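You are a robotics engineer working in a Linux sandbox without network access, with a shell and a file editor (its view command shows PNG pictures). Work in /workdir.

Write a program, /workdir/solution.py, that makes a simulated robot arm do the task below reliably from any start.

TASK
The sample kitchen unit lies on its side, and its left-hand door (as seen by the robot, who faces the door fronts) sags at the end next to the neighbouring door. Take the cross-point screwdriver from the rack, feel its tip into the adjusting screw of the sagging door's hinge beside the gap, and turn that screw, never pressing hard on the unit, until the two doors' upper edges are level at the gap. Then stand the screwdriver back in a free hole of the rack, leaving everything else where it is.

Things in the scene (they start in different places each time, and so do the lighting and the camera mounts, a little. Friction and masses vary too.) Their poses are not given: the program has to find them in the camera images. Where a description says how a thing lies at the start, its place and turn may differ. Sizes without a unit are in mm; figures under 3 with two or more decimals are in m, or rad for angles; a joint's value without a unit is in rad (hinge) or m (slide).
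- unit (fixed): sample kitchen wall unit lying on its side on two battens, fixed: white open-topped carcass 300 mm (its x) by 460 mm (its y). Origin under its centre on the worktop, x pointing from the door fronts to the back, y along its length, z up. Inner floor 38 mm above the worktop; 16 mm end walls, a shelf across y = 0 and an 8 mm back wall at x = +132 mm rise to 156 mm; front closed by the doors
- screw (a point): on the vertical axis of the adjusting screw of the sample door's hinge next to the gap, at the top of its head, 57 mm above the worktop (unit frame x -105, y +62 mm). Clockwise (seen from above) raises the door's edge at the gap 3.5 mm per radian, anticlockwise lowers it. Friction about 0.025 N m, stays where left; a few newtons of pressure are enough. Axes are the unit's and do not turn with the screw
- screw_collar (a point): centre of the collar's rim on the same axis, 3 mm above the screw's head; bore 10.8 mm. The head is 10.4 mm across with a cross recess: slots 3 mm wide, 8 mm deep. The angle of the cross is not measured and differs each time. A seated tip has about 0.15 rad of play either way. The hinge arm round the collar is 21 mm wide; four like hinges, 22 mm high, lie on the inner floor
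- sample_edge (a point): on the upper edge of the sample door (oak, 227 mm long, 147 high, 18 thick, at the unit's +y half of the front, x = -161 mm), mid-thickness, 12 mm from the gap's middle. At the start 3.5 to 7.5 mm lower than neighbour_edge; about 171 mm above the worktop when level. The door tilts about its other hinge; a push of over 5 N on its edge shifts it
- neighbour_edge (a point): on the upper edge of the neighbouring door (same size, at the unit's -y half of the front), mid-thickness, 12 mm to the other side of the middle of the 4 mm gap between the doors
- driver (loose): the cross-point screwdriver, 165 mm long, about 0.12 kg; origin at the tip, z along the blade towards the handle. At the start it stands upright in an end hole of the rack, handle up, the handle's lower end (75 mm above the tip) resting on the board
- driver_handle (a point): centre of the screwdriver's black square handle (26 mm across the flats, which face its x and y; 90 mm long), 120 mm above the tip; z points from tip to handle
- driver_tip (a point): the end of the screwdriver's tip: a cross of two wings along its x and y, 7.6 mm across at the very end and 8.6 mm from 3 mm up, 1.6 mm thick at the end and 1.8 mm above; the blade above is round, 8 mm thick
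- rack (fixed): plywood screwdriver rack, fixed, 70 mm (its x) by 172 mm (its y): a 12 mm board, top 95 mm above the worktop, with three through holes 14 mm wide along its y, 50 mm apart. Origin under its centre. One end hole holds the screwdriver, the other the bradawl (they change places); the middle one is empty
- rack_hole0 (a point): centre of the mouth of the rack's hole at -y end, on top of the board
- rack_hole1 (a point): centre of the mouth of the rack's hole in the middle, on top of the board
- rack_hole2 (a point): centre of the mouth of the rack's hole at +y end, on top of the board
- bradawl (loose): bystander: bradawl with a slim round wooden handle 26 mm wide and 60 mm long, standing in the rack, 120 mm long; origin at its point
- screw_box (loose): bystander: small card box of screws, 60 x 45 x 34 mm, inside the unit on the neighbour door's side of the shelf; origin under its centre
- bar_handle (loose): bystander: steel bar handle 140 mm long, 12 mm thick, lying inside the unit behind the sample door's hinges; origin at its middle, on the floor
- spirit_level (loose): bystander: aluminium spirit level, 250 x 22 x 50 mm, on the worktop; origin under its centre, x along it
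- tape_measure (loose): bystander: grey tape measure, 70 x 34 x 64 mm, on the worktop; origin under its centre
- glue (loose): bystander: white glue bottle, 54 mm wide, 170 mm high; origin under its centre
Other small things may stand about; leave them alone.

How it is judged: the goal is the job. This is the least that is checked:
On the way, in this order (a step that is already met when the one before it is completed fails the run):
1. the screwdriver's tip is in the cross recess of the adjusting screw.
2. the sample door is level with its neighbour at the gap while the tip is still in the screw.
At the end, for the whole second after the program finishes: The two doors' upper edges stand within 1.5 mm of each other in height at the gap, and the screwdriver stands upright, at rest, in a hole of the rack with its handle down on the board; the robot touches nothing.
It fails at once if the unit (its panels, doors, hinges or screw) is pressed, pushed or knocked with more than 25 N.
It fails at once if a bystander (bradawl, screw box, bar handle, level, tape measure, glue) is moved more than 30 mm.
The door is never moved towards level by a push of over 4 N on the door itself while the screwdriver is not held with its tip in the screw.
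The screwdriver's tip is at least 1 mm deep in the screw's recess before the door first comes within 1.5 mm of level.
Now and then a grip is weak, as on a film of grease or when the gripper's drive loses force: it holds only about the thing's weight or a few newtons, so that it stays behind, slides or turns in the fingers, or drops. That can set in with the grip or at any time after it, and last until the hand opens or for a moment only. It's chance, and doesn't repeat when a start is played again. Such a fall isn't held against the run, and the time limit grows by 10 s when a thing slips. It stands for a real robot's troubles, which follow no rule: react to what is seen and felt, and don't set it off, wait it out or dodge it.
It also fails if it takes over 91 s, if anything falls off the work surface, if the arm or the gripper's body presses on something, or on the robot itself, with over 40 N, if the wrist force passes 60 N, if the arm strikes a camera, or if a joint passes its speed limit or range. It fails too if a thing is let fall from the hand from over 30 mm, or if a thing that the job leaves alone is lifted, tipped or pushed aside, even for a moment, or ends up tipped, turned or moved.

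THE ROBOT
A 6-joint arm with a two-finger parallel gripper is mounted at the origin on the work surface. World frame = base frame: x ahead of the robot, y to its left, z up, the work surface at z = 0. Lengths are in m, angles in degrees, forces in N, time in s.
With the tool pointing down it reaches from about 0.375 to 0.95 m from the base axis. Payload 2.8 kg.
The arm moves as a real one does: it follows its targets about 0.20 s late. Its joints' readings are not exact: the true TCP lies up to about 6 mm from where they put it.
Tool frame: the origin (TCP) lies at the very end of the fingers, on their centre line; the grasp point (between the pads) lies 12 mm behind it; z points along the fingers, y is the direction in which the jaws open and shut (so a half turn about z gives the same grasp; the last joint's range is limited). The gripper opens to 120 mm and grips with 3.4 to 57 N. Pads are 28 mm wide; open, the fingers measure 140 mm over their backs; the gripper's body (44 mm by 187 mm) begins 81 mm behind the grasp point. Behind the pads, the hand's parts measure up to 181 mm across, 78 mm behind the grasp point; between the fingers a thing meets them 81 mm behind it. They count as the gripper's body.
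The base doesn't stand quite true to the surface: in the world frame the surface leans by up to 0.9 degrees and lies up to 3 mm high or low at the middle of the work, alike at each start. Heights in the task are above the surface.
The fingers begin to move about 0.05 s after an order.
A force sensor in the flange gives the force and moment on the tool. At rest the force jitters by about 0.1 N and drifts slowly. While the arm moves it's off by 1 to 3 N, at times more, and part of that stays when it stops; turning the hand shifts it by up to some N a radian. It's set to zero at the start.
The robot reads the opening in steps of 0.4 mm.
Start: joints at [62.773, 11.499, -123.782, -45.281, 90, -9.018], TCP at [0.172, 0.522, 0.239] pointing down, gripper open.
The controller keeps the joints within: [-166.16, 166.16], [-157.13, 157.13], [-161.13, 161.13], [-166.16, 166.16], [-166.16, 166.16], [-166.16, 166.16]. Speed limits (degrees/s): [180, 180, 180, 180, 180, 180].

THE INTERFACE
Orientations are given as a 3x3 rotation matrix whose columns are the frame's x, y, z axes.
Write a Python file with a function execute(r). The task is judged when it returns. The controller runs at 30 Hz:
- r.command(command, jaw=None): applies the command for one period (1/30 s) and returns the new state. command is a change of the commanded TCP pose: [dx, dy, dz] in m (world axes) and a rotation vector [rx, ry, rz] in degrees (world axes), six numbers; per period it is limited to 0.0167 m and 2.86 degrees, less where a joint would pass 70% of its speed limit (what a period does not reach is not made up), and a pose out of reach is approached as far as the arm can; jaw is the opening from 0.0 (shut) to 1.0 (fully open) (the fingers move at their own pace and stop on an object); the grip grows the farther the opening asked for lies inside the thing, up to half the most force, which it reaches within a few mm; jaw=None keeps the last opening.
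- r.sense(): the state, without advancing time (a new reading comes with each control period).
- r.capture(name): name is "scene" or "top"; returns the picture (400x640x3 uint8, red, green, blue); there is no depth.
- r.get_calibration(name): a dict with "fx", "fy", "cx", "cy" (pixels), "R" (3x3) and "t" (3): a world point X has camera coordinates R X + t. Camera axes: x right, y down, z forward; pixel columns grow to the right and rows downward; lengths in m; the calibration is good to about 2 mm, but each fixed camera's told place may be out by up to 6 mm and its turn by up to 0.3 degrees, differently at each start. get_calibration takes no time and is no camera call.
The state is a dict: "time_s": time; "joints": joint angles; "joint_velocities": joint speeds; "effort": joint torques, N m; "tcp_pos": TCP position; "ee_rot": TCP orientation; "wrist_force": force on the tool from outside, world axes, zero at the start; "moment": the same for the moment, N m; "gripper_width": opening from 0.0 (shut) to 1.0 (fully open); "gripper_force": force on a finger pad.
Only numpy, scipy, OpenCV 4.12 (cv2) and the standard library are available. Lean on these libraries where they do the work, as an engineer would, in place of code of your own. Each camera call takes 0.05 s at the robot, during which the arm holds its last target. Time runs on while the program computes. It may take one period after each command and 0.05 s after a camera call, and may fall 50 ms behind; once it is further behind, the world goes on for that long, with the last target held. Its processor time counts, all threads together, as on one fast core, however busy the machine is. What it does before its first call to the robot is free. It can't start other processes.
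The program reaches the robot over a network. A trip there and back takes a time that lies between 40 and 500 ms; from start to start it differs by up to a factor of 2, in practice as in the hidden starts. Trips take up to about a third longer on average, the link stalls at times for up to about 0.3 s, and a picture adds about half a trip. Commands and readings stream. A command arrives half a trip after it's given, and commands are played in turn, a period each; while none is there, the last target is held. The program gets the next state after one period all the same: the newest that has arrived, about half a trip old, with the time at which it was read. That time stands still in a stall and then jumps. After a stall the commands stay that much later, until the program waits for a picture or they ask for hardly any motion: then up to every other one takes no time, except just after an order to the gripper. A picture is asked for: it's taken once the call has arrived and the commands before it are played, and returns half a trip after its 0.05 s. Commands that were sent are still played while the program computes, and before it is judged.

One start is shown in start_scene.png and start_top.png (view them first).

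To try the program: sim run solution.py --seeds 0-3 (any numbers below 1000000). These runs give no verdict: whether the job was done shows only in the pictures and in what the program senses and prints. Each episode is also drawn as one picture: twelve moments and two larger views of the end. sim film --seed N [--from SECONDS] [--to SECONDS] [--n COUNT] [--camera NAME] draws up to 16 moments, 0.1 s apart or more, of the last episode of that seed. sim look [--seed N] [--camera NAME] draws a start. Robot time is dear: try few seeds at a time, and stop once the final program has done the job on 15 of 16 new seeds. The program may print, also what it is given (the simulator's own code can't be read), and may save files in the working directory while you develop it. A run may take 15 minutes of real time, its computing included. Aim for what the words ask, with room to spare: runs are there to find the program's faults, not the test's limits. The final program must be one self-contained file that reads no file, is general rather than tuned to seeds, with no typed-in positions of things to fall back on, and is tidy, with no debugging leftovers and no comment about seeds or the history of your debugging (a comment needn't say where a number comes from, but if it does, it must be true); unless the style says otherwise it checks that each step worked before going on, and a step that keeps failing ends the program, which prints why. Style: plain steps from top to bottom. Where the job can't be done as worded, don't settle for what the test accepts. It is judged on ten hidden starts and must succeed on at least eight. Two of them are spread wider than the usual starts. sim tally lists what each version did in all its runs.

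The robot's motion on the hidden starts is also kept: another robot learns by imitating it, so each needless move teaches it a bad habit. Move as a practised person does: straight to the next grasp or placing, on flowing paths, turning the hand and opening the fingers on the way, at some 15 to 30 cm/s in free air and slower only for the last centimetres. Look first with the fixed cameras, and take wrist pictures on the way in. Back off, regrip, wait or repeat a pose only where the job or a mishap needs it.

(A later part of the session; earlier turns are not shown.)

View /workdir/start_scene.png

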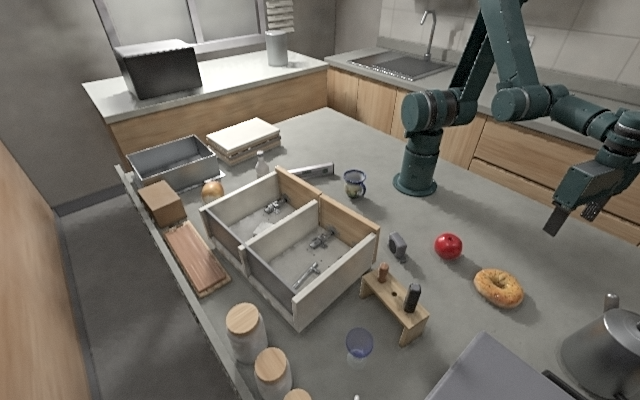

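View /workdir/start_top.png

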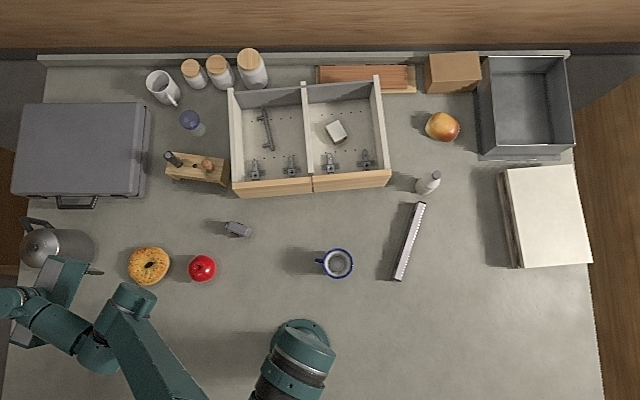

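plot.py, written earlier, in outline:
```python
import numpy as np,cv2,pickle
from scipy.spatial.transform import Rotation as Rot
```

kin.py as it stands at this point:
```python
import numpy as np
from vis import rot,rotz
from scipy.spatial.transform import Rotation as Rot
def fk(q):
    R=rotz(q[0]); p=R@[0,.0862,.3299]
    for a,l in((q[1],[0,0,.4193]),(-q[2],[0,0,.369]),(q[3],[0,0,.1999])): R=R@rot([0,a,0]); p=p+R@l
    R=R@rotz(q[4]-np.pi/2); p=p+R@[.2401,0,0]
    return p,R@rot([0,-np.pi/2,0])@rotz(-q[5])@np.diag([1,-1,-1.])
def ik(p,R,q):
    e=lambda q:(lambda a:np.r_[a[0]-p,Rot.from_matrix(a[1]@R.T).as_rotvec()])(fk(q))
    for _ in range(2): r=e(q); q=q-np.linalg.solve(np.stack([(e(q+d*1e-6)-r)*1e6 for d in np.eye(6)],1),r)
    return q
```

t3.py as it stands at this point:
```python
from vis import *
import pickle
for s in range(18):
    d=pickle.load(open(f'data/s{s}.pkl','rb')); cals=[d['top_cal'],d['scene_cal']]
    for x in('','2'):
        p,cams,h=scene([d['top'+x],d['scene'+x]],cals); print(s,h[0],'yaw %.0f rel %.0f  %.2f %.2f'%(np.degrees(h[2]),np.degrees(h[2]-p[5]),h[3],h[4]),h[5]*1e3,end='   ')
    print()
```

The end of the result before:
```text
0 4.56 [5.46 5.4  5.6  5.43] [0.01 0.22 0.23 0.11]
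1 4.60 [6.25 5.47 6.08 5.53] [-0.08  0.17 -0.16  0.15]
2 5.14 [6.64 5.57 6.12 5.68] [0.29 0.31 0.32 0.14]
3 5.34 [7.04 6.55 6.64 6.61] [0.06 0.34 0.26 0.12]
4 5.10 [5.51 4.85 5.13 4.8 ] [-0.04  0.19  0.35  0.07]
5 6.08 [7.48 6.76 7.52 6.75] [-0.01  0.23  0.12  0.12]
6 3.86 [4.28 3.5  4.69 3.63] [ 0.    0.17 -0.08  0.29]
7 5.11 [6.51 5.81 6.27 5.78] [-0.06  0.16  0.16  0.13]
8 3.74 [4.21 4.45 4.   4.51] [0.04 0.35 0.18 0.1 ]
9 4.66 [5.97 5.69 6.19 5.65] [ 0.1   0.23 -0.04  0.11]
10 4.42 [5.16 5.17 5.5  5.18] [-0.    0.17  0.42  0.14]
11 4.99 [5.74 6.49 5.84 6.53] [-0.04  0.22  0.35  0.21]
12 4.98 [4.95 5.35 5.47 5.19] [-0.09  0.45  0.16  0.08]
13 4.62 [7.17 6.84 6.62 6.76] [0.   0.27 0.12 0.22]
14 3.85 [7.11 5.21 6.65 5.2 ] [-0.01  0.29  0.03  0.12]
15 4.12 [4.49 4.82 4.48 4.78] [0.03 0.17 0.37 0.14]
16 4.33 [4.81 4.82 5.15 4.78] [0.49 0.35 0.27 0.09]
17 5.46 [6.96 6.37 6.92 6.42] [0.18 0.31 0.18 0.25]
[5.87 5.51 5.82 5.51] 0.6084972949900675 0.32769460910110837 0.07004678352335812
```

```bash
cd /workdir; cat > solution.py <<'E'
"""Level a sagging cabinet door by turning its hinge screw with a screwdriver.

Lengths are in m and angles in rad. The "seen" frame is the world as the two
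cameras place it; it differs by some mm from the world of the arm's readings,
and pictures of the hand tie the two together.
"""
from types import SimpleNamespace

import cv2
import numpy as np
from scipy.ndimage import gaussian_filter1d

MM = 1e-3
DEG = np.pi / 180
DT = 1 / 30
UP = np.array([0.0, 0.0, 1.0])
CAMERAS = ("top", "scene")

# Boxes are (x0, x1, y0, y1, z0, z1) in the frame of the thing they belong to.
UNIT_PANELS = MM * np.array([
    [-170, -152, 2, 229, 24, 171],      # sample door
    [-170, -152, -229, -2, 24, 171],    # neighbouring door
    [-150, 150, 214, 230, 22, 156],     # end walls
    [-150, 150, -230, -214, 22, 156],
    [-138, 150, -8, 8, 38, 156],        # shelf
    [128, 136, -214, 214, 38, 156]])    # back wall
RACK_BOARD = MM * np.array([-35, 35, -86, 86, 83, 95])
HAND_PARTS = MM * np.array([
    [-22, 22, -93.5, 93.5, -189, -100],  # body
    [-15, 15, -27, 27, -100, 0],         # fingers
    [-32, 32, -32, 32, -310, -190]])     # wrist
COLLAR = MM * np.array([-105, 62, 60])
DOOR_PIVOT = MM * np.array([-161, 180, 49])
DOOR_LEVER = DOOR_PIVOT[1] - 12 * MM
DOOR_TOP = 171 * MM
DOOR_RISE = 3.5 * MM            # per radian of the screw
BOARD_TOP = 95 * MM
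HOLE_PITCH = 50 * MM
BLADE = 75 * MM                 # from the tip to the handle's lower end
DRIVER = 165 * MM
HANDLE_WIDTH = 26 * MM
GRIP = 130 * MM                 # from the tip to the finger ends
JAW_SPAN = 120 * MM
START_TCP = np.array([0.17184, 0.52246, 0.2385])
START_YAW = (62.773 + 9.018) * DEG


class Failure(Exception):
    """A step did not work and trying again did not help."""


# ---------------------------------------------------------------- geometry

def rot(vector):
    return cv2.Rodrigues(np.asarray(vector, float))[0]


def rotz(angle):
    return rot([0, 0, angle])


class Frame:
    """A pose; calling it maps its own coordinates to the world's."""

    def __init__(self, R, origin):
        self.R, self.origin = R, origin

    def __call__(self, points):
        return np.asarray(points) @ self.R.T + self.origin

    def local(self, points):
        return (points - self.origin) @ self.R


class Camera:
    """A pinhole camera, with a small correction of its told place and turn."""

    def __init__(self, cal, error=np.zeros(6)):
        R = np.array(cal["R"])
        self.focal = np.array([cal["fx"], cal["fy"]])
        self.centre = np.array([cal["cx"], cal["cy"]])
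        self.eye = -R.T @ np.array(cal["t"]) + error[:3]
        self.R = R @ rot(error[3:])

    def pixels(self, points):
        p = (points - self.eye) @ self.R.T
        return p[..., :2] / p[..., 2:] * self.focal + self.centre


def grid(x, y, z):
    return np.stack(np.broadcast_arrays(x, y, z), -1)


def hidden(points, eye, boxes):
    """Which points have one of the boxes between them and the eye."""
    ray = (eye - points)[:, None] + 1e-12
    lo = (boxes[:, 0::2] + 0.2 * MM - points[:, None]) / ray
    hi = (boxes[:, 1::2] - 0.2 * MM - points[:, None]) / ray
    enter, leave = np.minimum(lo, hi).max(2), np.maximum(lo, hi).min(2)
    return ((enter < leave) & (leave > 0)).any(1)


def edgelets(a, b, step, margin):
    """Pairs of points 1 mm apart, spread along the edge from a to b."""
    length = np.linalg.norm(b - a)
    along = np.arange(margin, length - margin + 1e-9, step)[:, None] + [0, MM]
    return a + along[..., None] * (b - a) / length


def box_edgelets(box, step):
    """Edgelets of a box's four upper and four upright edges."""
    top = np.array([[box[i], box[j], box[5]] for i, j in ((0, 2), (1, 2), (1, 3), (0, 3))])
    ends = [*np.roll(top, 1, 0), *(top - UP * (box[5] - box[4]))]
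    return np.vstack([edgelets(a, b, step, 6.5 * MM) for a, b in zip([*top, *top], ends)])


def outline_edgelets(corners, pixels, step):
    """Edgelets round the outline of a convex body, given its corners' pixels."""
    hull = corners[cv2.convexHull(pixels.astype(np.float32), returnPoints=False)[:, 0]]
    sides = np.roll(hull, -1, 0) - hull
    lengths = np.linalg.norm(sides, axis=1)
    starts = np.r_[0, lengths.cumsum()]
    along = np.arange(step / 2, starts[-1], step)
    k = np.searchsorted(starts, along) - 1
    share = ((along - starts[k])[:, None] + [0, MM]) / lengths[k, None]
    return hull[k, None] + share[..., None] * sides[k, None]


def rounded_prism(half_x, half_y, radius, z0, z1, bevel):
    corners = []
    for z, r in ((z0, radius - bevel), (z0 + bevel, radius),
                 (z1 - bevel, radius), (z1, radius - bevel)):
        for a in np.linspace(0, np.pi / 2, 4):
            x, y = half_x - radius + r * np.cos(a), half_y - radius + r * np.sin(a)
            corners += [[x, y, z], [-x, y, z], [x, -y, z], [-x, -y, z]]
    return np.array(corners)


HANDLE_SHAPE = rounded_prism(13 * MM, 13 * MM, 5 * MM, BLADE, DRIVER, 2 * MM)
HAND_SHAPE = rounded_prism(22 * MM, 92.5 * MM, 3 * MM, -189 * MM, -104 * MM, 2 * MM)


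# ------------------------------------------------------------ picture tools

def sample(image, pixels):
    pixels = pixels.astype(np.float32)
    return cv2.remap(image, pixels[..., 0], pixels[..., 1], cv2.INTER_CUBIC)


def smooth(image):
    return cv2.GaussianBlur(image.astype(np.float32), (0, 0), 0.6)


def log_red(image):
    """The black handle and the green hand are both dark in this channel."""
    return np.log(smooth(image[..., 0]) + 20)


def normals(pairs):
    """Unit normals of projected edgelets (outward on an outline), and their lengths."""
    along = pairs[..., 1, :] - pairs[..., 0, :]
    length = np.linalg.norm(along, axis=-1) + 1e-9
    return along[..., ::-1] * [1, -1] / length[..., None], length


def any_step(change):
    return np.sqrt(change ** 2 @ [1, 2, 2])


def dark_to_light(change):
    return 100 * np.maximum(change, 0)


def find_edges(image, pixels, normal, reach, strength):
    """Distance along each normal to the best edge within reach, and its weight."""
    s = np.arange(-reach - 0.5, reach + 0.51, 0.25)
    profile = sample(image, pixels[:, None] + s[:, None] * normal[:, None])
    g = strength(profile[:, 4:] - profile[:, :-4])
    before, here, after, s = g[:, :-2], g[:, 1:-1], g[:, 2:], s[3:-3]
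    peak = (here >= before) & (here > after)
    k = (here * peak * np.exp(-(s / reach) ** 2)).argmax(1)
    a, b, c, found = (v[np.arange(len(k)), k] for v in (before, here, after, peak))
    fine = np.clip(0.5 * (a - c) / np.minimum(a - 2 * b + c, -1e-6), -0.5, 0.5)
    return s[k] + 0.25 * fine, found * np.clip((b - 3) / 12, 0, 1)


def fit_edges(images, project, start, prior, sigma, reaches, strength):
    """Adjust parameters until the edgelets that project() gives lie on picture edges.

    Returns the parameters and, for each edgelet, whether it lies on an edge.
    """
    p = start.copy()
    for reach in reaches:
        pairs = project(p)
        normal, length = normals(np.vstack(pairs))
        pixels = np.vstack(pairs)[:, 0]
        offset, weight = np.hstack([find_edges(image, q[:, 0], normals(q)[0], reach, strength)
                                    for image, q in zip(images, pairs)])
        trust = weight * np.minimum(4 * length, 1) / (0.5 * reach) ** 2
        J = np.stack([((np.vstack(project(p + 1e-5 * e))[:, 0] - pixels) * normal).sum(1) / 1e-5
                      for e in np.eye(len(p))], 1)
        step = np.zeros(len(p))
        for _ in range(6):
            w = trust / (1 + ((offset - J @ step) / (0.2 * reach)) ** 2)
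            step = np.linalg.solve(J.T @ (J * w[:, None]) + np.diag(sigma ** -2.0),
                                   J.T @ (w * offset) + (prior - p) / sigma ** 2)
        p += step
    return p, (np.abs(offset - J @ step) < 0.7) & (weight > 0)


# ------------------------------------------------------- finding the things

PLAN_STEP = 4 * MM
PLAN_X = np.arange(0.1, 1.0, PLAN_STEP)[:, None]
PLAN_Y = np.arange(-0.65, 0.7, PLAN_STEP)


def wood_plan(image, camera, height):
    """Plan view, at the given height, of how wood-coloured the picture is."""
    red, green, blue = cv2.split(smooth(image))
    light = red + green + blue + 30
    wood = np.clip((red - blue) / light / 0.04 - 1, 0, 1) * np.clip((green - blue) / light / 0.02, 0, 1)
    return sample(wood, camera.pixels(grid(PLAN_X, PLAN_Y, height)))


def find_rectangle(plan, half_x, half_y, yaws):
    """(x, y, yaw) of the rectangle that stands out best from its surroundings."""
    rim = 22 * MM
    n = int((np.hypot(half_x, half_y) + rim) / PLAN_STEP) + 2
    a = np.arange(-n, n + 1) * PLAN_STEP
    found = []
    for yaw in yaws:
        beyond = (np.abs(grid(a[:, None], a, 0) @ rotz(yaw))[..., :2] - [half_x, half_y]).max(-1)
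        inside, around = beyond < 0, (beyond >= 0) & (beyond < rim)
        kernel = (inside / inside.sum() - around / around.sum()).astype(np.float32)
        _, score, _, (j, i) = cv2.minMaxLoc(cv2.filter2D(plan, -1, kernel, borderType=cv2.BORDER_CONSTANT))
        found.append((score, PLAN_X[i, 0], PLAN_Y[j], yaw))
    return np.array(max(found)[1:])


def rough_places(images, cameras):
    """(x, y, yaw) of the unit and of the rack, from their wooden parts."""
    (top, scene), (above, aside) = images, cameras
    doors = wood_plan(top, above, DOOR_TOP) * cv2.dilate(wood_plan(scene, aside, 0.14), np.ones((9, 9)))
    unit = find_rectangle(doors, 25 * MM, 229 * MM, np.arange(-48, 49, 2) * DEG)
    unit += rotz(unit[2]) @ [176 * MM, 0, 0]
    board = np.minimum(wood_plan(top, above, BOARD_TOP), wood_plan(scene, aside, BOARD_TOP))
    in_unit = np.abs(grid(PLAN_X - unit[0], PLAN_Y - unit[1], 0) @ rotz(unit[2])) < [0.2, 0.24, 1]
    board[in_unit.all(-1)] = 0
    return unit, find_rectangle(board, 35 * MM, 86 * MM, np.arange(-90, 90, 4) * DEG)


def survey(images, cals):
    """Fit unit, rack, worktop and both cameras' errors to the two pictures."""
    def frames(p):
        lean, middle = rot([p[7], p[8], 0]), np.array([0.6, 0, 0])
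        return [Frame(lean @ rotz(yaw), lean @ ([x, y, p[6]] - middle) + middle)
                for x, y, yaw in (p[0:3], p[3:6])]

    def cameras(p):
        return [Camera(cal, error) for cal, error in zip(cals, p[10:].reshape(2, 6))]

    def project(p):
        unit, rack = frames(p)
        sagged = Frame(rot([p[9] / DOOR_LEVER, 0, 0]), DOOR_PIVOT)
        return [camera.pixels(np.vstack([rack(board), unit(sagged(door - DOOR_PIVOT)), unit(rest)]))
                for camera, (door, rest) in zip(cameras(p), visible)]

    # unit (3), rack (3), worktop height and lean (3), sag, camera errors (2 x 6)
    prior = np.hstack([*rough_places(images, [Camera(c) for c in cals]), 0, 0, 0, 5.5 * MM, np.zeros(12)])
    sigma = np.r_[[1] * 6, 2 * MM, 0.008, 0.008, 3 * MM, ([3 * MM] * 3 + [0.0025] * 3) * 2]
    board = box_edgelets(RACK_BOARD, 3 * MM)
    visible = []
    for camera in cameras(prior):
        eye = frames(prior)[0].local(camera.eye)
        edges = [box_edgelets(panel, 4 * MM) for panel in UNIT_PANELS]
        edges = [e[~hidden(e[:, 0], eye, UNIT_PANELS)] for e in edges]
        visible.append((edges[0], np.vstack(edges[1:])))
    colours = [cv2.cvtColor(smooth(image), cv2.COLOR_RGB2YCrCb) for image in images]
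    p, on_edge = fit_edges(colours, project, prior, prior, sigma, (5, 4, 3, 2.5, 2, 1.5, 1.5, 1.5), any_step)
    unit, rack = frames(p)
    return SimpleNamespace(unit=unit, rack=rack, cameras=cameras(p), p=p,
                           match=min(on_edge.mean(), on_edge[:len(board)].mean()))


def find_racked_driver(images, world):
    """The hole that holds the screwdriver, its tip's place and the yaw of its flats."""
    red = [log_red(image) for image in images]
    holes = world.rack(grid(0, [-HOLE_PITCH, HOLE_PITCH], BOARD_TOP))
    lower_handles = holes[:, None] + grid(0, 0, np.arange(15, 55, 5) * MM)
    hole = holes[sample(red[1], world.cameras[1].pixels(lower_handles)).mean(1).argmin()]
    tip = hole - BLADE * world.rack.R[:, 2]
    a = np.arange(-3, 3.1, 0.5) * MM
    shifts = grid(a[:, None], a, 0).reshape(-1, 3)
    found = []
    for yaw in np.arange(0, 90, 3) * DEG:
        corners = Frame(world.rack.R @ rotz(yaw), tip)(HANDLE_SHAPE)
        score = 0
        for image, camera in zip(red, world.cameras):
            pairs = camera.pixels(outline_edgelets(corners, camera.pixels(corners), 3 * MM))
            moved = camera.pixels(corners.mean(0) + shifts) - camera.pixels(corners.mean(0))
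            score = score + outline_contrast(image, pairs + moved[:, None, None])
        found.append((score.max(), yaw, score.argmax()))
    score, yaw, k = max(found)
    return SimpleNamespace(hole=hole, tip=tip + shifts[k], score=score,
                           yaw=yaw + np.arctan2(world.rack.R[1, 0], world.rack.R[0, 0]))


def outline_contrast(image, pairs):
    """For each candidate outline, how much darker it is just inside than just outside."""
    normal, length = normals(pairs)
    step = sample(image, pairs[..., 0, :] + 0.6 * normal) - sample(image, pairs[..., 0, :] - 0.6 * normal)
    return (np.minimum(step, 0.45) * length).sum(-1) / length.sum(-1)


def find_hand(images, world, state):
    """The tool frame as the cameras see it, from the outline of the gripper's body."""
    told = Frame(state["ee_rot"], state["tcp_pos"])
    corners = told(HAND_SHAPE)
    centre = corners.mean(0)
    arm = Frame(rotz(state["joints"][0] * DEG), told.origin)
    wrist = MM * np.array([[-33, 33, -33, 33, 190, 310], [-200, 0, -38, 38, 210, 290]])
    outlines = []
    for camera in world.cameras:
        e = outline_edgelets(corners, camera.pixels(corners), 2 * MM)
        behind = e[:, 0] + 0.2 * (e[:, 0] - camera.eye)
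        covered = (hidden(arm.local(behind), arm.local(camera.eye), wrist)
                   | hidden(told.local(behind), told.local(camera.eye), HAND_PARTS[1:2]))
        outlines.append(e[~covered] - centre)

    def project(p):
        body = Frame(rot(p[3:]), centre + p[:3])
        return [camera.pixels(body(e)) for camera, e in zip(world.cameras, outlines)]

    sigma = np.r_[[5 * MM] * 3, 0.002, 0.002, 0.006]
    p, on_edge = fit_edges([log_red(image) for image in images], project, np.zeros(6), np.zeros(6),
                           sigma, (4, 3, 2.5, 2, 1.5, 1.5), dark_to_light)
    hand = Frame(rot(p[3:]) @ told.R, centre + p[:3] + rot(p[3:]) @ (told.origin - centre))
    hand.p, hand.match, hand.seg, hand.on = p, on_edge.mean(), project(p), on_edge
    return hand


def find_held_driver(image, camera, hand):
    """The screwdriver's pose in the tool frame: it can slide and swivel between the pads."""
    def in_hand(across, along, swivel):
        R = rot([0, swivel, 0]) @ np.diag([1.0, -1.0, -1.0])
        return Frame(R, np.array([across, 0, -12 * MM]) - R[:, 2] * (GRIP + 12 * MM + along))

    def outline(p):
        driver = in_hand(*p)
        e = outline_edgelets(HANDLE_SHAPE, camera.pixels(hand(driver(HANDLE_SHAPE))), 2 * MM)
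        return e[e[:, 0, 2] < GRIP + p[1] - 22 * MM]

    red = log_red(image)
    shifts = grid(np.arange(-8, 9, 2)[:, None] * MM, 0, np.arange(-24, 31, 2) * MM).reshape(-1, 3)
    found = []
    for swivel in np.arange(-20, 21, 4) * DEG:
        points = in_hand(0, 0, swivel)(outline([0, 0, swivel])[::2]) + shifts[:, None, None]
        score = outline_contrast(red, camera.pixels(hand(points)))
        score -= 0.1 * abs(swivel) + np.linalg.norm(shifts, axis=1)
        found.append((score.max(), *shifts[score.argmax(), ::2], swivel))
    score, *start = max(found)
    e = outline(start)
    p, on_edge = fit_edges([red], lambda p: [camera.pixels(hand(in_hand(*p)(e)))], np.array(start),
                           np.array(start), np.array([3 * MM, 3 * MM, 0.5 * DEG]), (2, 1.5, 1.5), dark_to_light)
    driver = in_hand(*p)
    driver.p, driver.match, driver.score, driver.seg, driver.on = p, on_edge.mean(), score, [camera.pixels(hand(driver(e)))], on_edge
    return driver


def measure_sag(image, world, hand=None):
    """How far the sample door hangs below its neighbour at the gap.

    Follows the line between the doors' bright top faces and their inner faces.
    The first call, with the hand out of the way, also fixes the level line.
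    """
    camera = world.cameras[1]
    grey = cv2.cvtColor(image.astype(np.float32), cv2.COLOR_RGB2GRAY)
    y = np.r_[-214:-14, 14:214].reshape(-1, 10) * MM
    rise = np.arange(-14, 14.1, 0.25) * MM
    terms = grid(1.0, y, (y > 0) * (y - DOOR_PIVOT[1]) / DOOR_LEVER)   # height, slope, sag
    inner_face = UNIT_PANELS[0, 1]
    clear = np.ones(len(y), bool)
    line, free = np.array([0, 0, 5.5 * MM]), slice(0, 3)
    if hand is not None:
        edge = hand.local(world.unit(grid(inner_face, y.mean(1), DOOR_TOP)))
        clear = ~hidden(edge, hand.local(camera.eye), HAND_PARTS + np.tile([-12, 12], 3) * MM)
        line, free = np.r_[world.level_line, 1.5 * MM], slice(2, 3)
    A = terms.mean(1)[clear, free]
    for _ in range(3):
        z = DOOR_TOP + (terms @ line).reshape(-1, 1) + rise
        strip = sample(grey, camera.pixels(world.unit(grid(inner_face, y.reshape(-1, 1), z))))
        slope = gaussian_filter1d(strip.reshape(*y.shape, -1).mean(1)[clear], 8, order=1)
        slope *= np.abs(rise) < 7 * MM
        peak = slope.max(1) + 1e-6
        crest = np.maximum(slope - 0.6 * peak[:, None], 0)
        seen = crest @ rise / (crest.sum(1) + 1e-9)
        w = trust = np.minimum(peak / np.median(peak), 1)
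        for _ in range(8):
            step = np.linalg.lstsq(A * w[:, None], seen * w, rcond=None)[0]
            w = trust / np.hypot(1, (seen - A @ step) / (0.6 * MM))
        line[free] += step
    world.level_line = line[:2]
    return line[2]


# ------------------------------------------------------------------ the arm

class Arm:
    """Keeps track of the commanded pose: a place, and a yaw about the worktop's normal."""

    def __init__(self, r):
        self.r = r
        self.state = r.sense()
        self.pos, self.yaw, self.lean = START_TCP.copy(), START_YAW, np.zeros(3)
        self.wanted_lean = np.zeros(3)
        self.loads = []

    def rotation(self, yaw):
        return rot(self.lean) @ rotz(yaw) @ np.diag([1.0, -1.0, -1.0])

    def step(self, pos, yaw, jaw=None):
        before = self.rotation(self.yaw)
        self.lean = self.lean + np.clip(self.wanted_lean - self.lean, -5e-4, 5e-4)
        turn = cv2.Rodrigues(self.rotation(yaw) @ before.T)[0].ravel()
        self.state = self.r.command(np.r_[pos - self.pos, turn / DEG], jaw)
        self.pos, self.yaw = pos, yaw
        self.loads.append(np.r_[self.state["wrist_force"], self.state["moment"]])

    def glide(self, *legs, yaw=None, jaw=None):
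        """Flow through legs of (end place, start time, duration), which may overlap."""
        def ease(u):
            u = np.clip(u, 0, 1)
            return u * u * (3 - 2 * u)

        origin, yaw0 = self.pos, self.yaw
        yaw, turn_start, turn_time = yaw or (yaw0, 0, 1)
        moves = np.diff([origin] + [leg[0] for leg in legs], axis=0)
        starts, times = np.array([leg[1:] for leg in legs]).T
        for t in np.arange(DT, max(*(starts + times), (yaw != yaw0) * (turn_start + turn_time)) + DT, DT):
            self.step(origin + ease((t - starts) / times) @ moves,
                      yaw0 + (yaw - yaw0) * ease((t - turn_start) / turn_time), jaw)
            jaw = None

    def hold(self, seconds, jaw=None):
        self.glide((self.pos, 0, seconds), jaw=jaw)

    def settle(self, within, seconds=1.0):
        for _ in range(int(seconds / DT)):
            if np.linalg.norm(self.state["tcp_pos"] - self.pos) < within:
                break
            self.step(self.pos, self.yaw)

    def look(self, names=CAMERAS):
        images = [self.r.capture(name) for name in names]
        self.step(self.pos, self.yaw)
        return images

    def load(self, periods):
        return np.mean(self.loads[-periods:], 0)

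    @property
    def tool(self):
        return Frame(self.state["ee_rot"], self.state["tcp_pos"])

    @property
    def opening(self):
        return self.state["gripper_width"] * JAW_SPAN


def travel_time(a, b, turn=0.0):
    return max(0.35 + np.linalg.norm(b - a) / 0.25, 0.2 + abs(turn) / (55 * DEG))
E
cat > dev.py <<'E'

import pickle as _pk, traceback as _tb
_LOG=[];_PICS=[];_TAG=[''];_X={}
_st=Arm.step;_lk=Arm.look
def _step(s,*a,**k):
    _st(s,*a,**k)
    import sys
    f=sys._getframe(1)
    while f.f_code.co_name in('glide','hold','settle','look','_look','press','feed'): f=f.f_back
    _LOG.append(dict(s.state,cp=s.pos.copy(),cR=s.rotation(s.yaw),tag=_TAG[0] or f.f_code.co_name))
def _look(s,names=CAMERAS):
    im=_lk(s,names); _PICS.append(dict(zip(names,im),s=s.state,tag=_LOG[-1]['tag'])); return im
Arm.step=_step;Arm.look=_look;_ex=execute
def execute(r):
    np.set_printoptions(precision=2,suppress=True,linewidth=200); _LOG.clear();_PICS.clear()
    try:_ex(r)
    except Exception: print(_tb.format_exc())
    finally:
        cals=[r.get_calibration(n) for n in CAMERAS]; key=int(abs(cals[0]["t"][0])*1e7)%100000; print('key',key)
        _pk.dump(dict(_X,log=_LOG,pics=_PICS,cals=cals),open(f'data/k{key}.pkl','wb'))
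E
cat > run.sh <<'E'
#!/bin/bash
# run.sh name seeds [extra files]
n=$1; s=$2; shift 2; cat solution.py "$@" dev.py > $n.py; sim run $n.py --seeds $s | tee last.log | grep -v -e '^ *key' -e 'printed:'
python3 - <<P
import re,os
for b in re.split(r'(?m)^(?=seed \d+:)',open('last.log').read()):
    m=re.match(r'seed (\d+):.*?key (\d+)',b,re.S)
    if m: os.rename(f'data/k{m[2]}.pkl',f'data/${n}_{m[1]}.pkl')
P
E
chmod +x run.sh
cat > e2m.py <<'E'
def execute(r):
    def tag(t): _TAG[0]=t
    arm=Arm(r); tag('start'); im=arm.look(); w=survey(im,[r.get_calibration(n) for n in CAMERAS]); d=find_racked_driver(im,w); sag=measure_sag(im[1],w)
    n=w.unit.R[:,2]; arm.wanted_lean=np.cross(UP,n); print('p',w.p[:6],w.p[6:10]*1e3,'match %.2f'%w.match,'sag %.2f'%(sag*1e3),'score %.2f'%d.score)
    yaw=(d.yaw+15*DEG)%(90*DEG)+75*DEG; g=d.tip+GRIP*n; h=g+n*.055; T=travel_time(arm.pos,h,yaw-arm.yaw)
    tag('hover');arm.glide((g+n*.09,0,T),(h,T-.6,.7),yaw=(yaw,0,T),jaw=.5); arm.settle(2*MM)
    hand=find_hand(arm.look(),w,arm.state); off=hand.origin-arm.tool.origin; print('rack hand',hand.p*1e3,off*1e3,'%.2f'%hand.match)
    g=g-off; tag('down');arm.glide((h-off,0,.3),(g,0,.6)); arm.settle(1*MM); tag('close'); arm.hold(.55,jaw=0); print('width %.1f'%(arm.opening*1e3))
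    c=w.unit(COLLAR); h=c+n*(GRIP+.03)-off; e=w.cameras[1].eye-c; yaw=min(np.arctan2(e[1],e[0])+90*DEG,np.arctan2(c[1],c[0])+140*DEG)
    a=g+n*.19;b=h+n*.12;T=travel_time(a,b)
    tag('carry');arm.glide((a,0,1.1),(b,.65,T),(h,T+.35,.9),yaw=(yaw,.65,T)); arm.settle(1*MM)
    im=arm.look(); hand=find_hand(im,w,arm.state); dr=find_held_driver(im[1],w.cameras[1],hand); tip=dr.origin
    off=hand(tip)-arm.tool(tip); print('screw hand',hand.p*1e3,off*1e3,'%.2f'%hand.match,'held',dr.p*1e3,'%.2f %.2f'%(dr.match,dr.score))
    c=c-off; tcp=lambda p,yaw:p-arm.rotation(yaw)@tip; _X.update(c=c,tip=tip)
    tag('near');arm.glide((tcp(c+n*.03,yaw),0,.25),(tcp(c+n*.005,yaw),0,.6))
    for i in range(15): arm.step(arm.pos-n*.004*DT,yaw)
    f0=arm.load(8); depth=lambda:(c-arm.tool(tip))@n; aim=c.copy()
    def press(yaw,F=4):
        f=arm.load(2)[2]-f0[2]; arm.step(tcp(aim-n*(depth()+1.4*MM*np.clip(1-f/F,-.3,1)),yaw),yaw); return f
    def touch():
        k=0
        for i in range(200):
            k=k+1 if press(arm.yaw)>2.2 else 0
            if k>5 or depth()>.014: break
        print('touch t %.1f'%arm.state['time_s'],(arm.tool(tip)-c)*1e3,arm.load(3)-f0)
    for dx,dy in((0,0),(2,2),(-2,-2)):
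        aim=c+np.array([dx,dy,0])*MM
        if dx: tag('hop'); arm.glide((arm.pos+n*.007,0,.3),(tcp(aim-n*(d0-.002),yaw),.5,.5),yaw=(yaw,0,2))
        tag('touch');touch(); d0=depth(); arm.look(); tag('twist')
        while arm.yaw>yaw-100*DEG and depth()<d0+1.2*MM and d0<.007: press(arm.yaw-35*DEG*DT)
        tag('touch');touch(); print('twisted',(yaw-arm.yaw)/DEG)
        if depth()>.0075: break
    else: return
    tag('seated');im=arm.look(); s=measure_sag(im[1],w,arm.tool); print('sag',s*1e3); aim=arm.tool(tip);aim=aim+n*depth()
    for k in range(2):
        tag('turn'); y1=arm.yaw-s/DOOR_RISE*(.6,1)[k]; y0=arm.yaw
        while arm.yaw>y1: press(max(arm.yaw-50*DEG*DT,y1),3)
        for i in range(10): press(arm.yaw,3)
        tag('seated');im=arm.look(); s=measure_sag(im[1],w,arm.tool); print('turned %.2f sag %.2f'%((y0-y1)*3.5,s*1e3),(arm.tool(tip)-c)*1e3,arm.load(3)-f0)
    tag('out');arm.glide((arm.pos+n*.14,0,1.2),yaw=(arm.yaw+.1,0,.3)); z=[]
    for y in(.012,-.012):
        c=w.unit([-.161,y,.171])-off; aim=c; tag('door');arm.glide((tcp(c+n*.018,arm.yaw),0,.7),(tcp(c+n*.006,arm.yaw),.7,.5)); arm.hold(.6); f0=arm.load(10)
        for i in range(300):
            if press(arm.yaw,2)>1.2 and arm.load(4)[2]-f0[2]>1: break
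        z.append(depth()*1e3); arm.glide((arm.pos+n*.015,0,.3))
    print('touch sag %.2f'%(z[0]-z[1]),np.array(z)); tag('end');arm.glide((arm.pos+n*.08,0,.7));arm.hold(.5); print('final vision %.2f'%(1e3*measure_sag(arm.look()[1],w)))
E
./run.sh e2 0-2 e2m.py
```

```text
seed 0: ran (32.11 s, 0.68 s of it while the program computed)
  peaks (forces smoothed over 0.04 s; joint_speed as a share of its limit): {'wrist_N': 11.99, 'joint_speed': 0.48}
    p [ 0.59 -0.05 -0.08  0.47  0.35  0.15] [ 0.09  1.98 15.33  4.57] match 0.92 sag 5.46 score 0.46
    rack hand [ 2.04  1.64  2.38  0.28 -0.06 -3.15] [2.05 1.68 2.38] 0.60
    width 25.8
    screw hand [ 2.99  0.23  2.46 -0.44 -0.57 -3.01] [3.15 0.12 2.46] 0.99 held [-0.28 -1.7   0.15] 0.72 0.29
    touch t 12.3 [ 0.44 -0.74  0.14] [-2.67 -0.28  5.54 -0.21  0.96  0.01]
    touch t 17.8 [ 0.9   0.66 -7.55] [ 2.9  -1.69  5.02 -0.84  0.82  0.05]
    twisted 88.66666666666686
    sag 4.837266132577803
    turned 2.90 sag 1.93 [ 1.47 -0.96 -7.6 ] [ 7.76 -6.36  7.42 -1.77  0.13  0.02]
    turned 1.93 sag 0.01 [ 1.28 -1.85 -7.62] [  5.47 -10.33   9.71  -2.3    0.87   0.01]
    touch sag -0.27 [-4.25 -3.98]
    final vision -0.31
seed 1: ran (31.3 s, 0.82 s of it while the program computed)
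  peaks (forces smoothed over 0.04 s; joint_speed as a share of its limit): {'wrist_N': 8.36, 'joint_speed': 0.32}
    p [ 0.65 -0.01  0.26  0.53  0.37 -0.16] [-2.43  2.19 12.72  4.42] match 0.92 sag 5.64 score 0.49
    rack hand [ 0.78  4.92  1.72  0.17 -0.02  1.67] [0.79 4.95 1.72] 0.80
    width 26.2
    screw hand [ 1.93  4.66  0.33  0.01 -0.01  3.34] [1.93 4.65 0.33] 0.92 held [ 0.23 -3.84  0.27] 0.64 0.26
    touch t 11.6 [ 0.61 -0.27  3.41] [-0.46 -0.83  3.26 -0.04  0.24  0.01]
    touch t 15.1 [ 0.63 -0.01 -6.91] [-4.62 -1.24  7.63  0.33  1.39  0.05]
    twisted 33.83333333333357
    touch t 19.1 [3.4  1.86 4.01] [-0.72 -1.23  3.62 -0.02  0.01  0.02]
    touch t 22.2 [1.84 1.54 0.78] [-2.89 -4.55  5.79 -0.28  0.45  0.07]
    twisted 68.83333333333356
    touch t 24.4 [-3.32  3.05  3.55] [-0.04  0.34  3.98  0.12 -0.07  0.01]
    touch t 29.9 [-1.66 -1.49  0.83] [-2.34 -3.34  4.67  0.39 -0.34  0.06]
    twisted 100.33333333333354
seed 2: ran (31.0 s, 0.76 s of it while the program computed)
  peaks (forces smoothed over 0.04 s; joint_speed as a share of its limit): {'wrist_N': 11.73, 'joint_speed': 0.38}
    p [ 0.57 -0.17 -0.05  0.52  0.31  0.06] [-0.61  1.65 10.39  4.95] match 0.92 sag 5.63 score 0.54
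    rack hand [ 0.72  2.04  0.08 -0.08 -0.04 -0.8 ] [0.73 2.03 0.08] 0.63
    width 29.5
    screw hand [ 3.53  3.23  2.1  -0.55 -0.71  2.37] [3.73 3.08 2.1 ] 0.78 held [-1.45 -3.08 -0.11] 0.80 0.36
    touch t 11.4 [ 2.43 -1.3   5.42] [-0.6  -0.09  5.47 -0.02  0.06  0.  ]
    touch t 14.8 [ 0.13 -1.09  2.23] [ 0.18 -1.35  5.72 -0.04  0.02 -0.01]
    twisted 75.83333333333344
    touch t 18.6 [3.25 1.43 2.58] [-0.45  0.93  3.41  0.1   0.12  0.01]
    touch t 22.2 [ 2.83  0.74 -5.17] [-3.99 -3.04  5.14 -0.68  1.5   0.01]
    twisted 46.666666666666785
    touch t 26.0 [-0.86 -2.51  2.76] [ 1.45  3.97  3.69  1.4  -0.38 -0.01]
    touch t 29.6 [-3.91 -5.14  2.35] [-1.22  0.43  9.    0.5   0.28 -0.01]
    twisted 100.33333333333343
seed 0 drawn, picture: /workdir/pics/film_22_0.png
seed 1 drawn, picture: /workdir/pics/film_22_1.png
seed 2 drawn, picture: /workdir/pics/film_22_2.png
3 run
```

```bash
cd /workdir; cat > pl.py <<'E'
import sys; from plot import *
plot(pickle.load(open(f'data/{sys.argv[1]}.pkl','rb'))['log'],f'pics/{sys.argv[2]}.png',*map(float,sys.argv[3:]))
E
python3 pl.py e2_0 p; python3 pl.py e2_2 q 0 23
```

View /workdir/pics/p.png

View /workdir/pics/q.png

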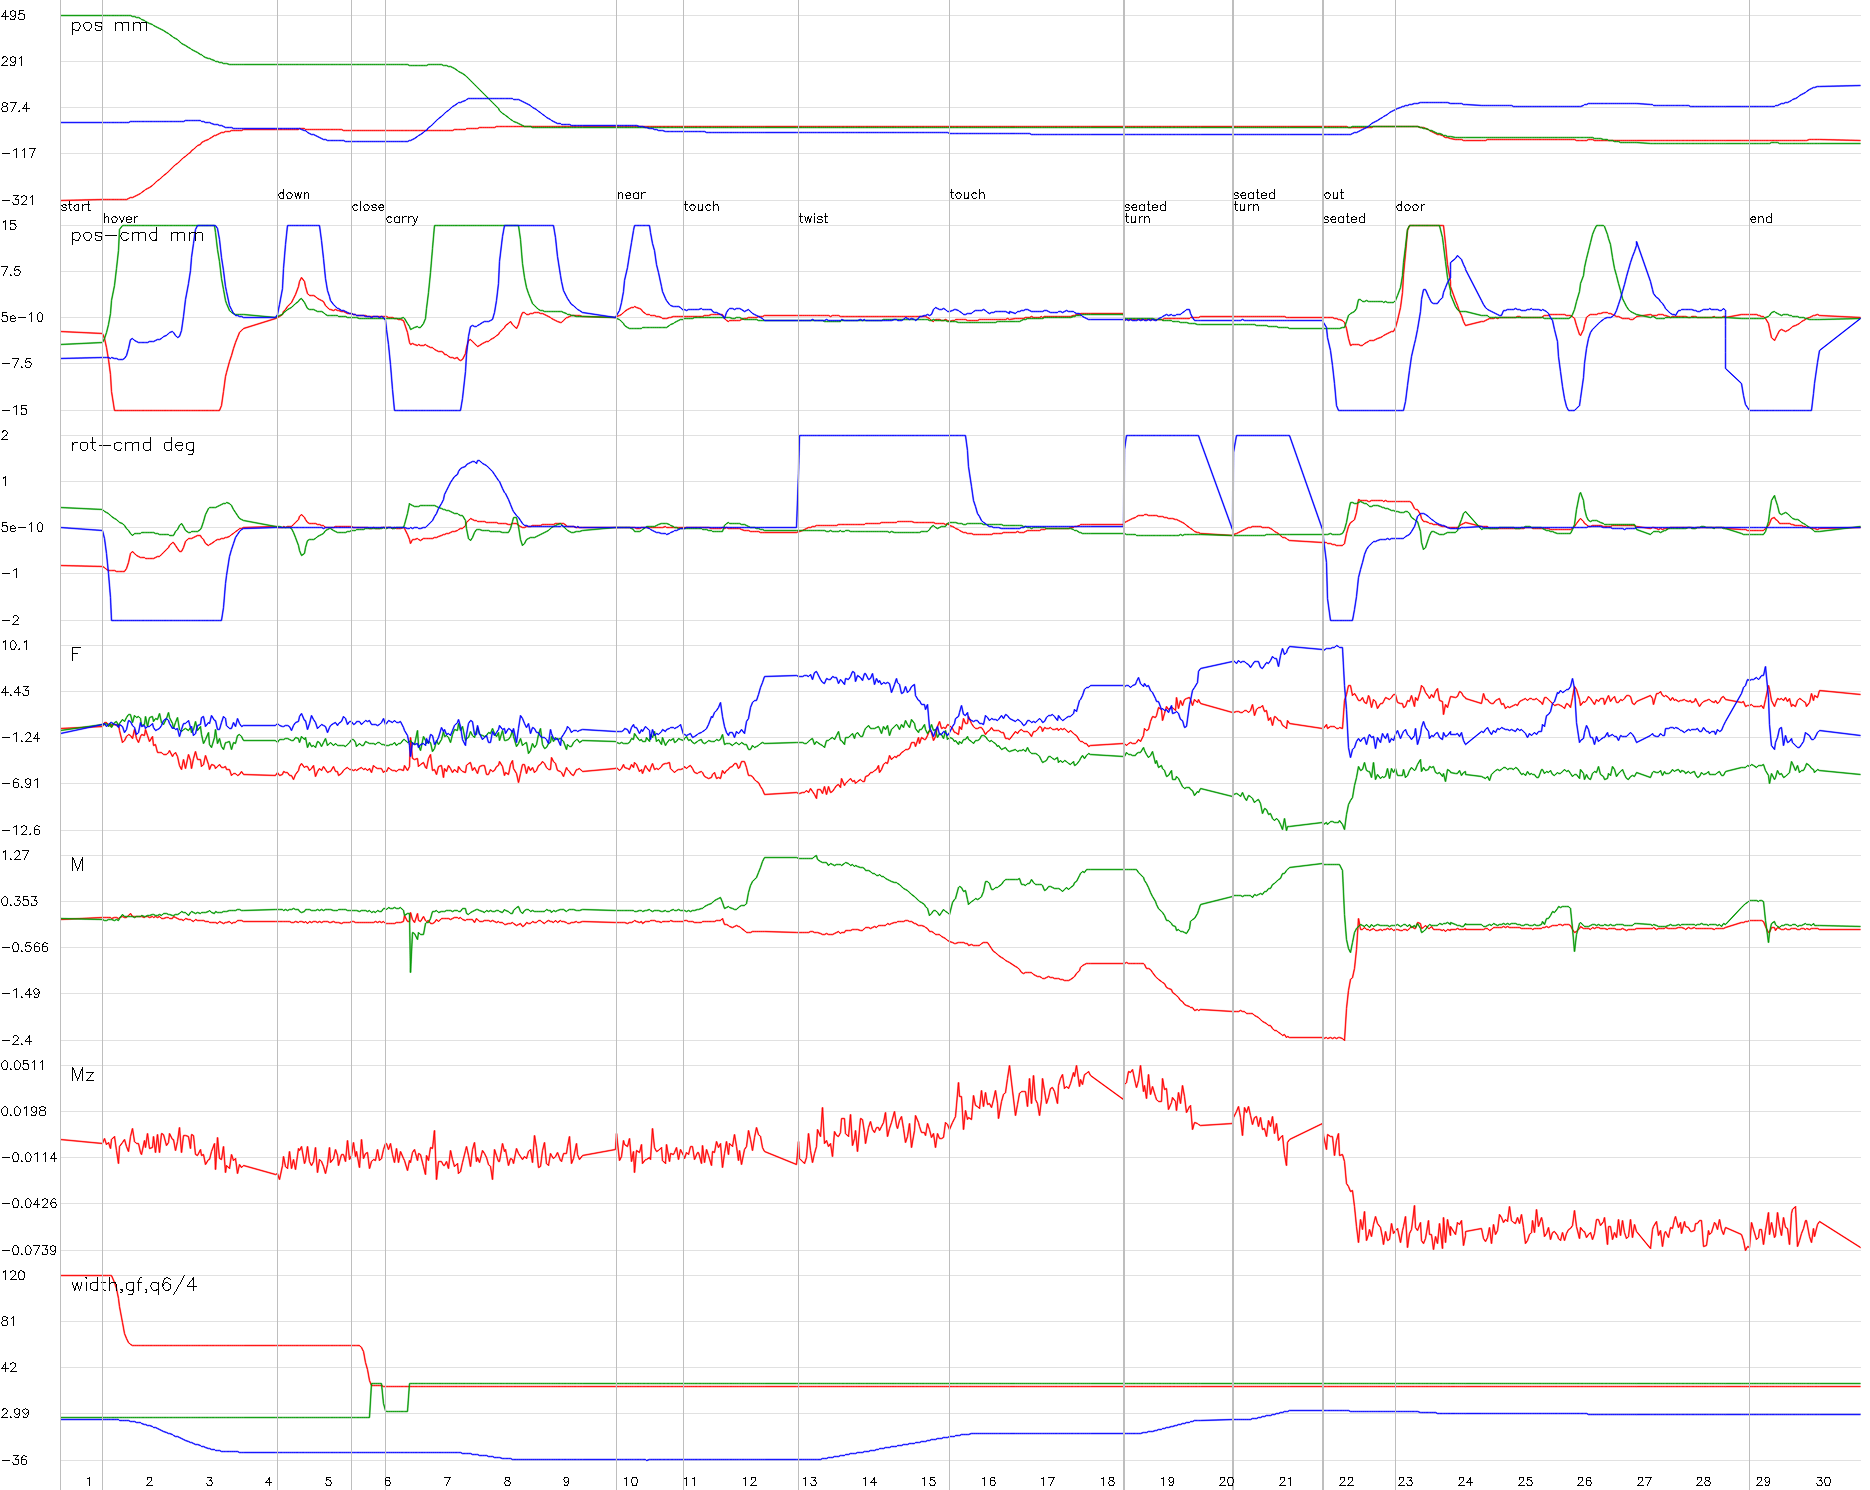

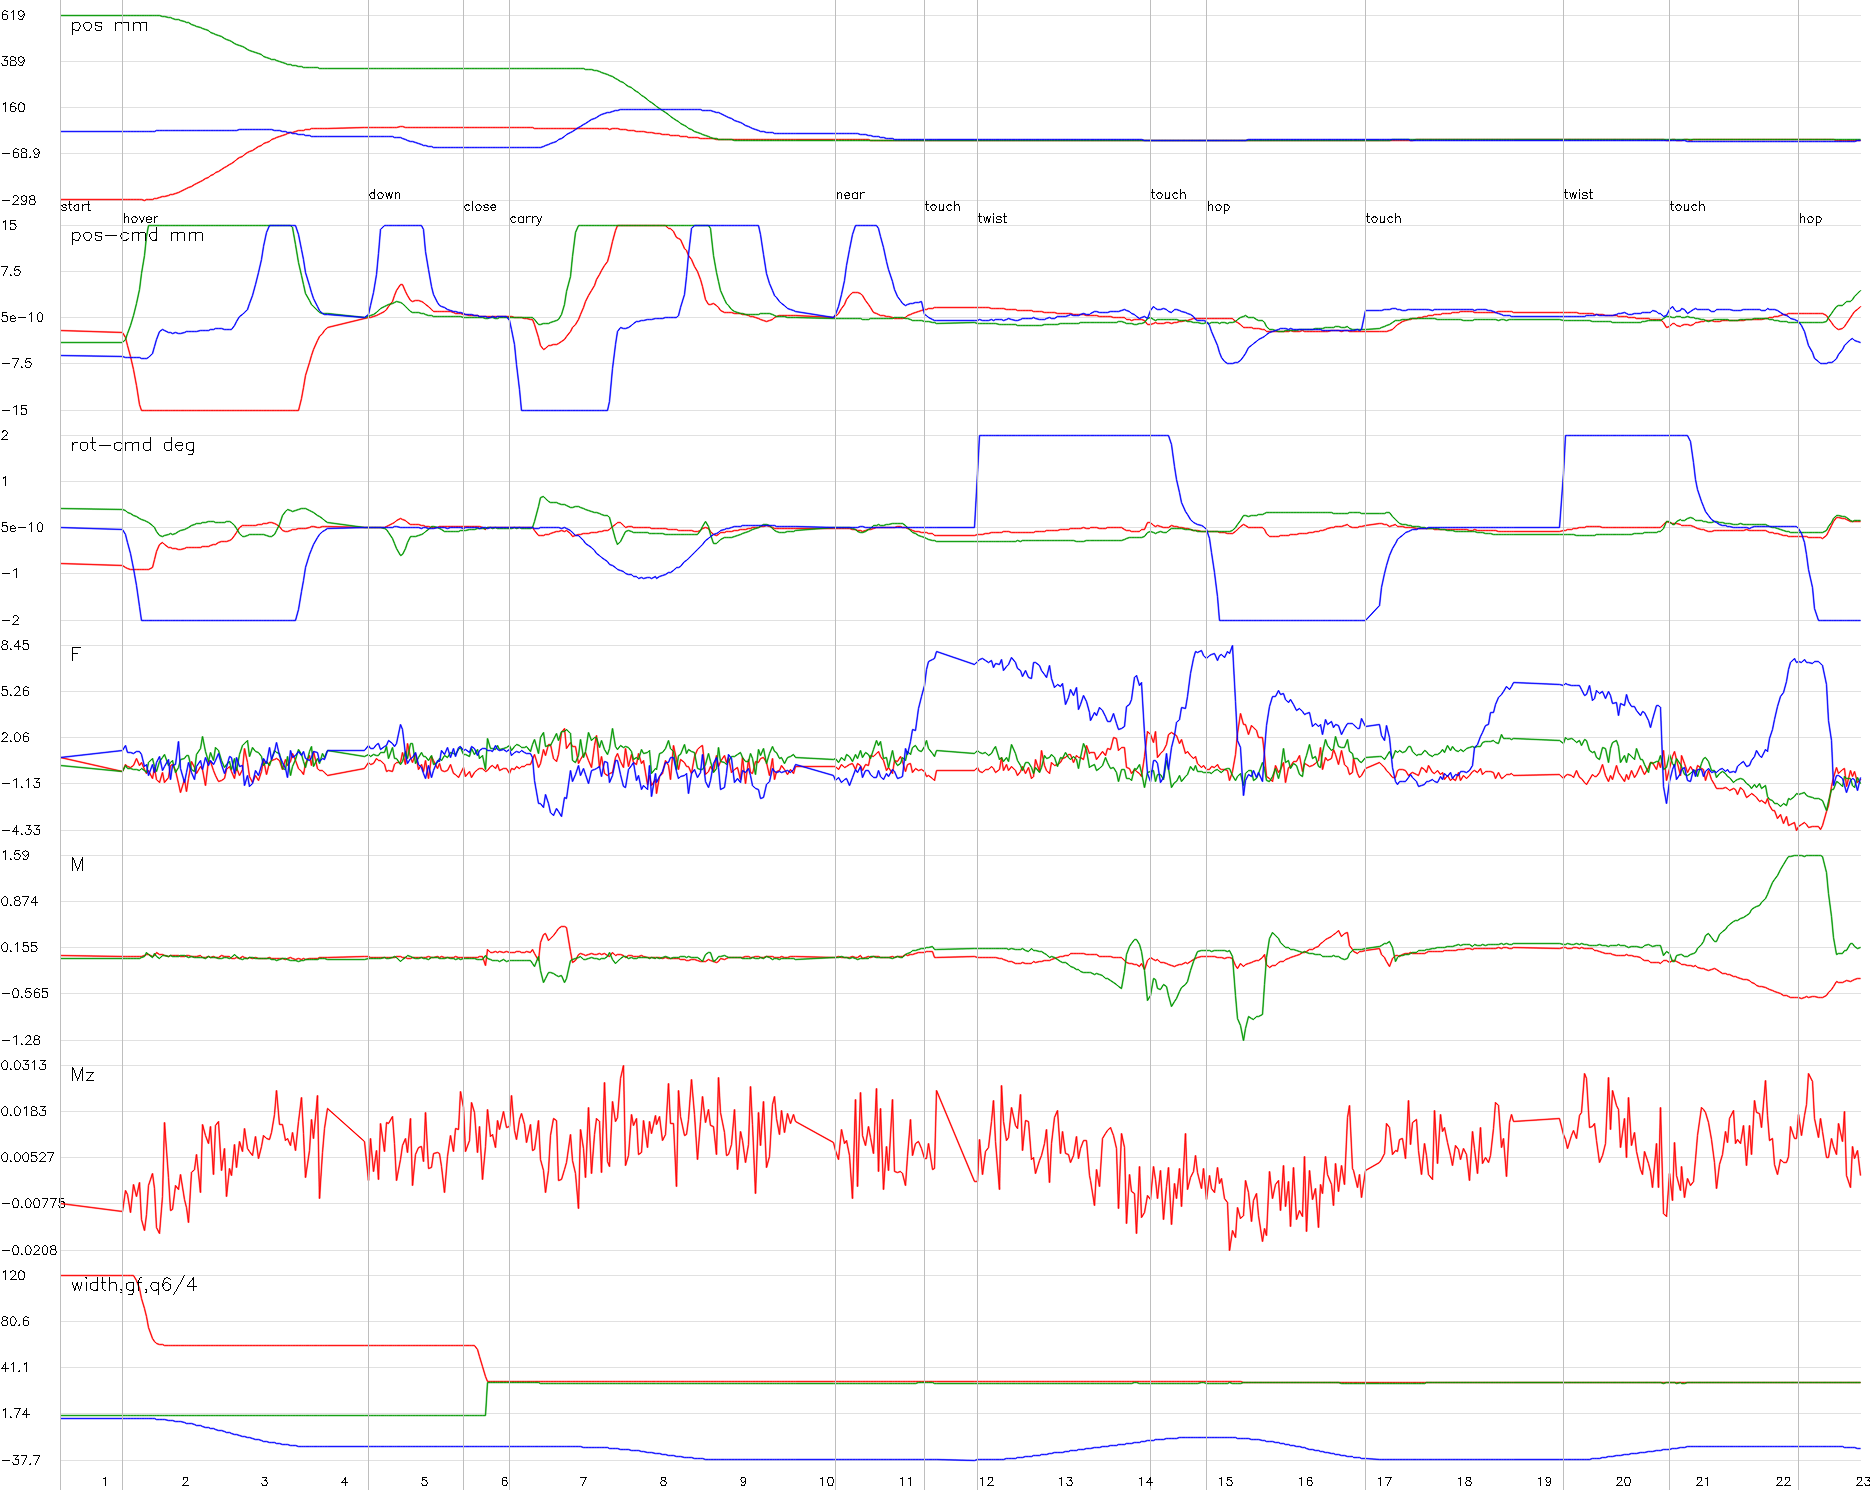

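```bash
cd /workdir; cat > t9.py <<'E'
import solution as S, pickle, numpy as np, cv2
from solution import *
cv2.setNumThreads(1)
np.set_printoptions(precision=1,suppress=True,linewidth=200)
D=[]
for s in range(18):
    d=pickle.load(open(f'data/s{s}.pkl','rb')); im=[d['top'],d['scene']]; D.append((im,survey(im,[d['top_cal'],d['scene_cal']])))
print([round(w.match,2) for i,w in D]); P=np.array([w.p[6:9] for i,w in D])*1e3; print(P.mean(0),P.std(0))
def ev(v):
    a=rounded_prism(*np.array([v[0],v[0],v[1],v[2],v[3],v[4]])*MM);b=rounded_prism(*np.array([v[0],v[0],v[1],v[2],v[3],v[5]])*MM)
    S.HANDLE_SHAPE=np.vstack([a[:32],b[32:]]); R=[find_racked_driver(*x) for x in D]
    return np.mean([r.score for r in R]),np.array([r.yaw/DEG for r in R])
from multiprocessing import Pool
v=np.array([13,5,75,165,2,2.]); best=ev(v); print(v,'%.4f'%best[0],best[1])
with Pool(4) as p:
  for it in range(7):
    C=[v+s*e for e in np.diag([.4,1,1,1,1,1]) for s in(-1,1)]; C=[c for c in C if min(c[4:])>=0 and max(c[4:])<=c[1]]; R=p.map(ev,C); k=np.argmax([r[0] for r in R])
    if R[k][0]<=best[0]: break
    v,best=C[k],R[k]; print(v,'%.4f'%best[0],best[1])
E
OMP_NUM_THREADS=1 timeout 900 python3 t9.py; python3 -c "
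from kin import *
print(fk(np.radians([62.773, 11.499, -123.782, -45.281, 90, -9.018]))[0])
import pickle
for q in pickle.load(open('data/e2_1.pkl','rb'))['log']:
  if q['tag']=='close': print((q['tcp_pos']-q['cp'])*1e3)
" | sed -n '1p;15,19p'; sim film --seed 2 --from 4 --to 10 --n 6
```

```text
[np.float64(0.93), np.float64(0.92), np.float64(0.91), np.float64(0.91), np.float64(0.92), np.float64(0.86), np.float64(0.9), np.float64(0.91), np.float64(0.91), np.float64(0.92), np.float64(0.87), np.float64(0.92), np.float64(0.8), np.float64(0.89), np.float64(0.9), np.float64(0.88), np.float64(0.88), np.float64(0.49)]
[-0.8 -0.1 11.8] [0.8 2.4 2.1]
[ 13.   5.  75. 165.   2.   2.] 0.4800 [50.4 11.8 33.3 22.6 34.  42.6 28.7  5.4 38.4 31.9 17.9 47.4 48.9 24.6 31.6 51.1 27.2 24. ]
[ 12.6   5.   75.  165.    2.    2. ] 0.5318 [50.4 14.8 30.3 10.6 31.  45.6 28.7 -0.6 50.4 31.9 29.9 62.4 54.9 18.6 31.6 42.1 27.2 24. ]
[ 12.2   5.   75.  165.    2.    2. ] 0.5731 [53.4 14.8 30.3  4.6 31.  48.6 28.7 -0.6 56.4 31.9 29.9 71.4 63.9  9.6 28.6 45.1 24.2 18. ]
[ 11.8   5.   75.  165.    2.    2. ] 0.6022 [56.4 14.8 24.3  1.6 31.  54.6 28.7 86.4 56.4 34.9 29.9 71.4 72.9  9.6 25.6 45.1 24.2 21. ]
[ 11.4   5.   75.  165.    2.    2. ] 0.6110 [59.4 17.8 24.3 -1.4 31.  57.6 31.7 -0.6 59.4 31.9 32.9 71.4 75.9 96.6 22.6 42.1 24.2 21. ]
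[ 11.4   5.   76.  165.    2.    2. ] 0.6162 [56.4 17.8 24.3 -1.4 31.  57.6 31.7 86.4 59.4 31.9 29.9 71.4 78.9  9.6 22.6 45.1 27.2 21. ]
[ 11.4   5.   76.  164.    2.    2. ] 0.6188 [59.4 17.8 24.3  1.6 31.  54.6 34.7 86.4 59.4 31.9 29.9 74.4 81.9 96.6 22.6 45.1 24.2 21. ]
[0.17184091 0.52238733 0.23848497]
[0.12093319 0.01107386 0.13159454]
[ 0.12024418 -0.007935    0.13366543]
[ 0.15590227 -0.02535352  0.14361018]
[ 0.15742501 -0.03308452  0.13060823]
picture: /workdir/pics/part_0_2.png
```

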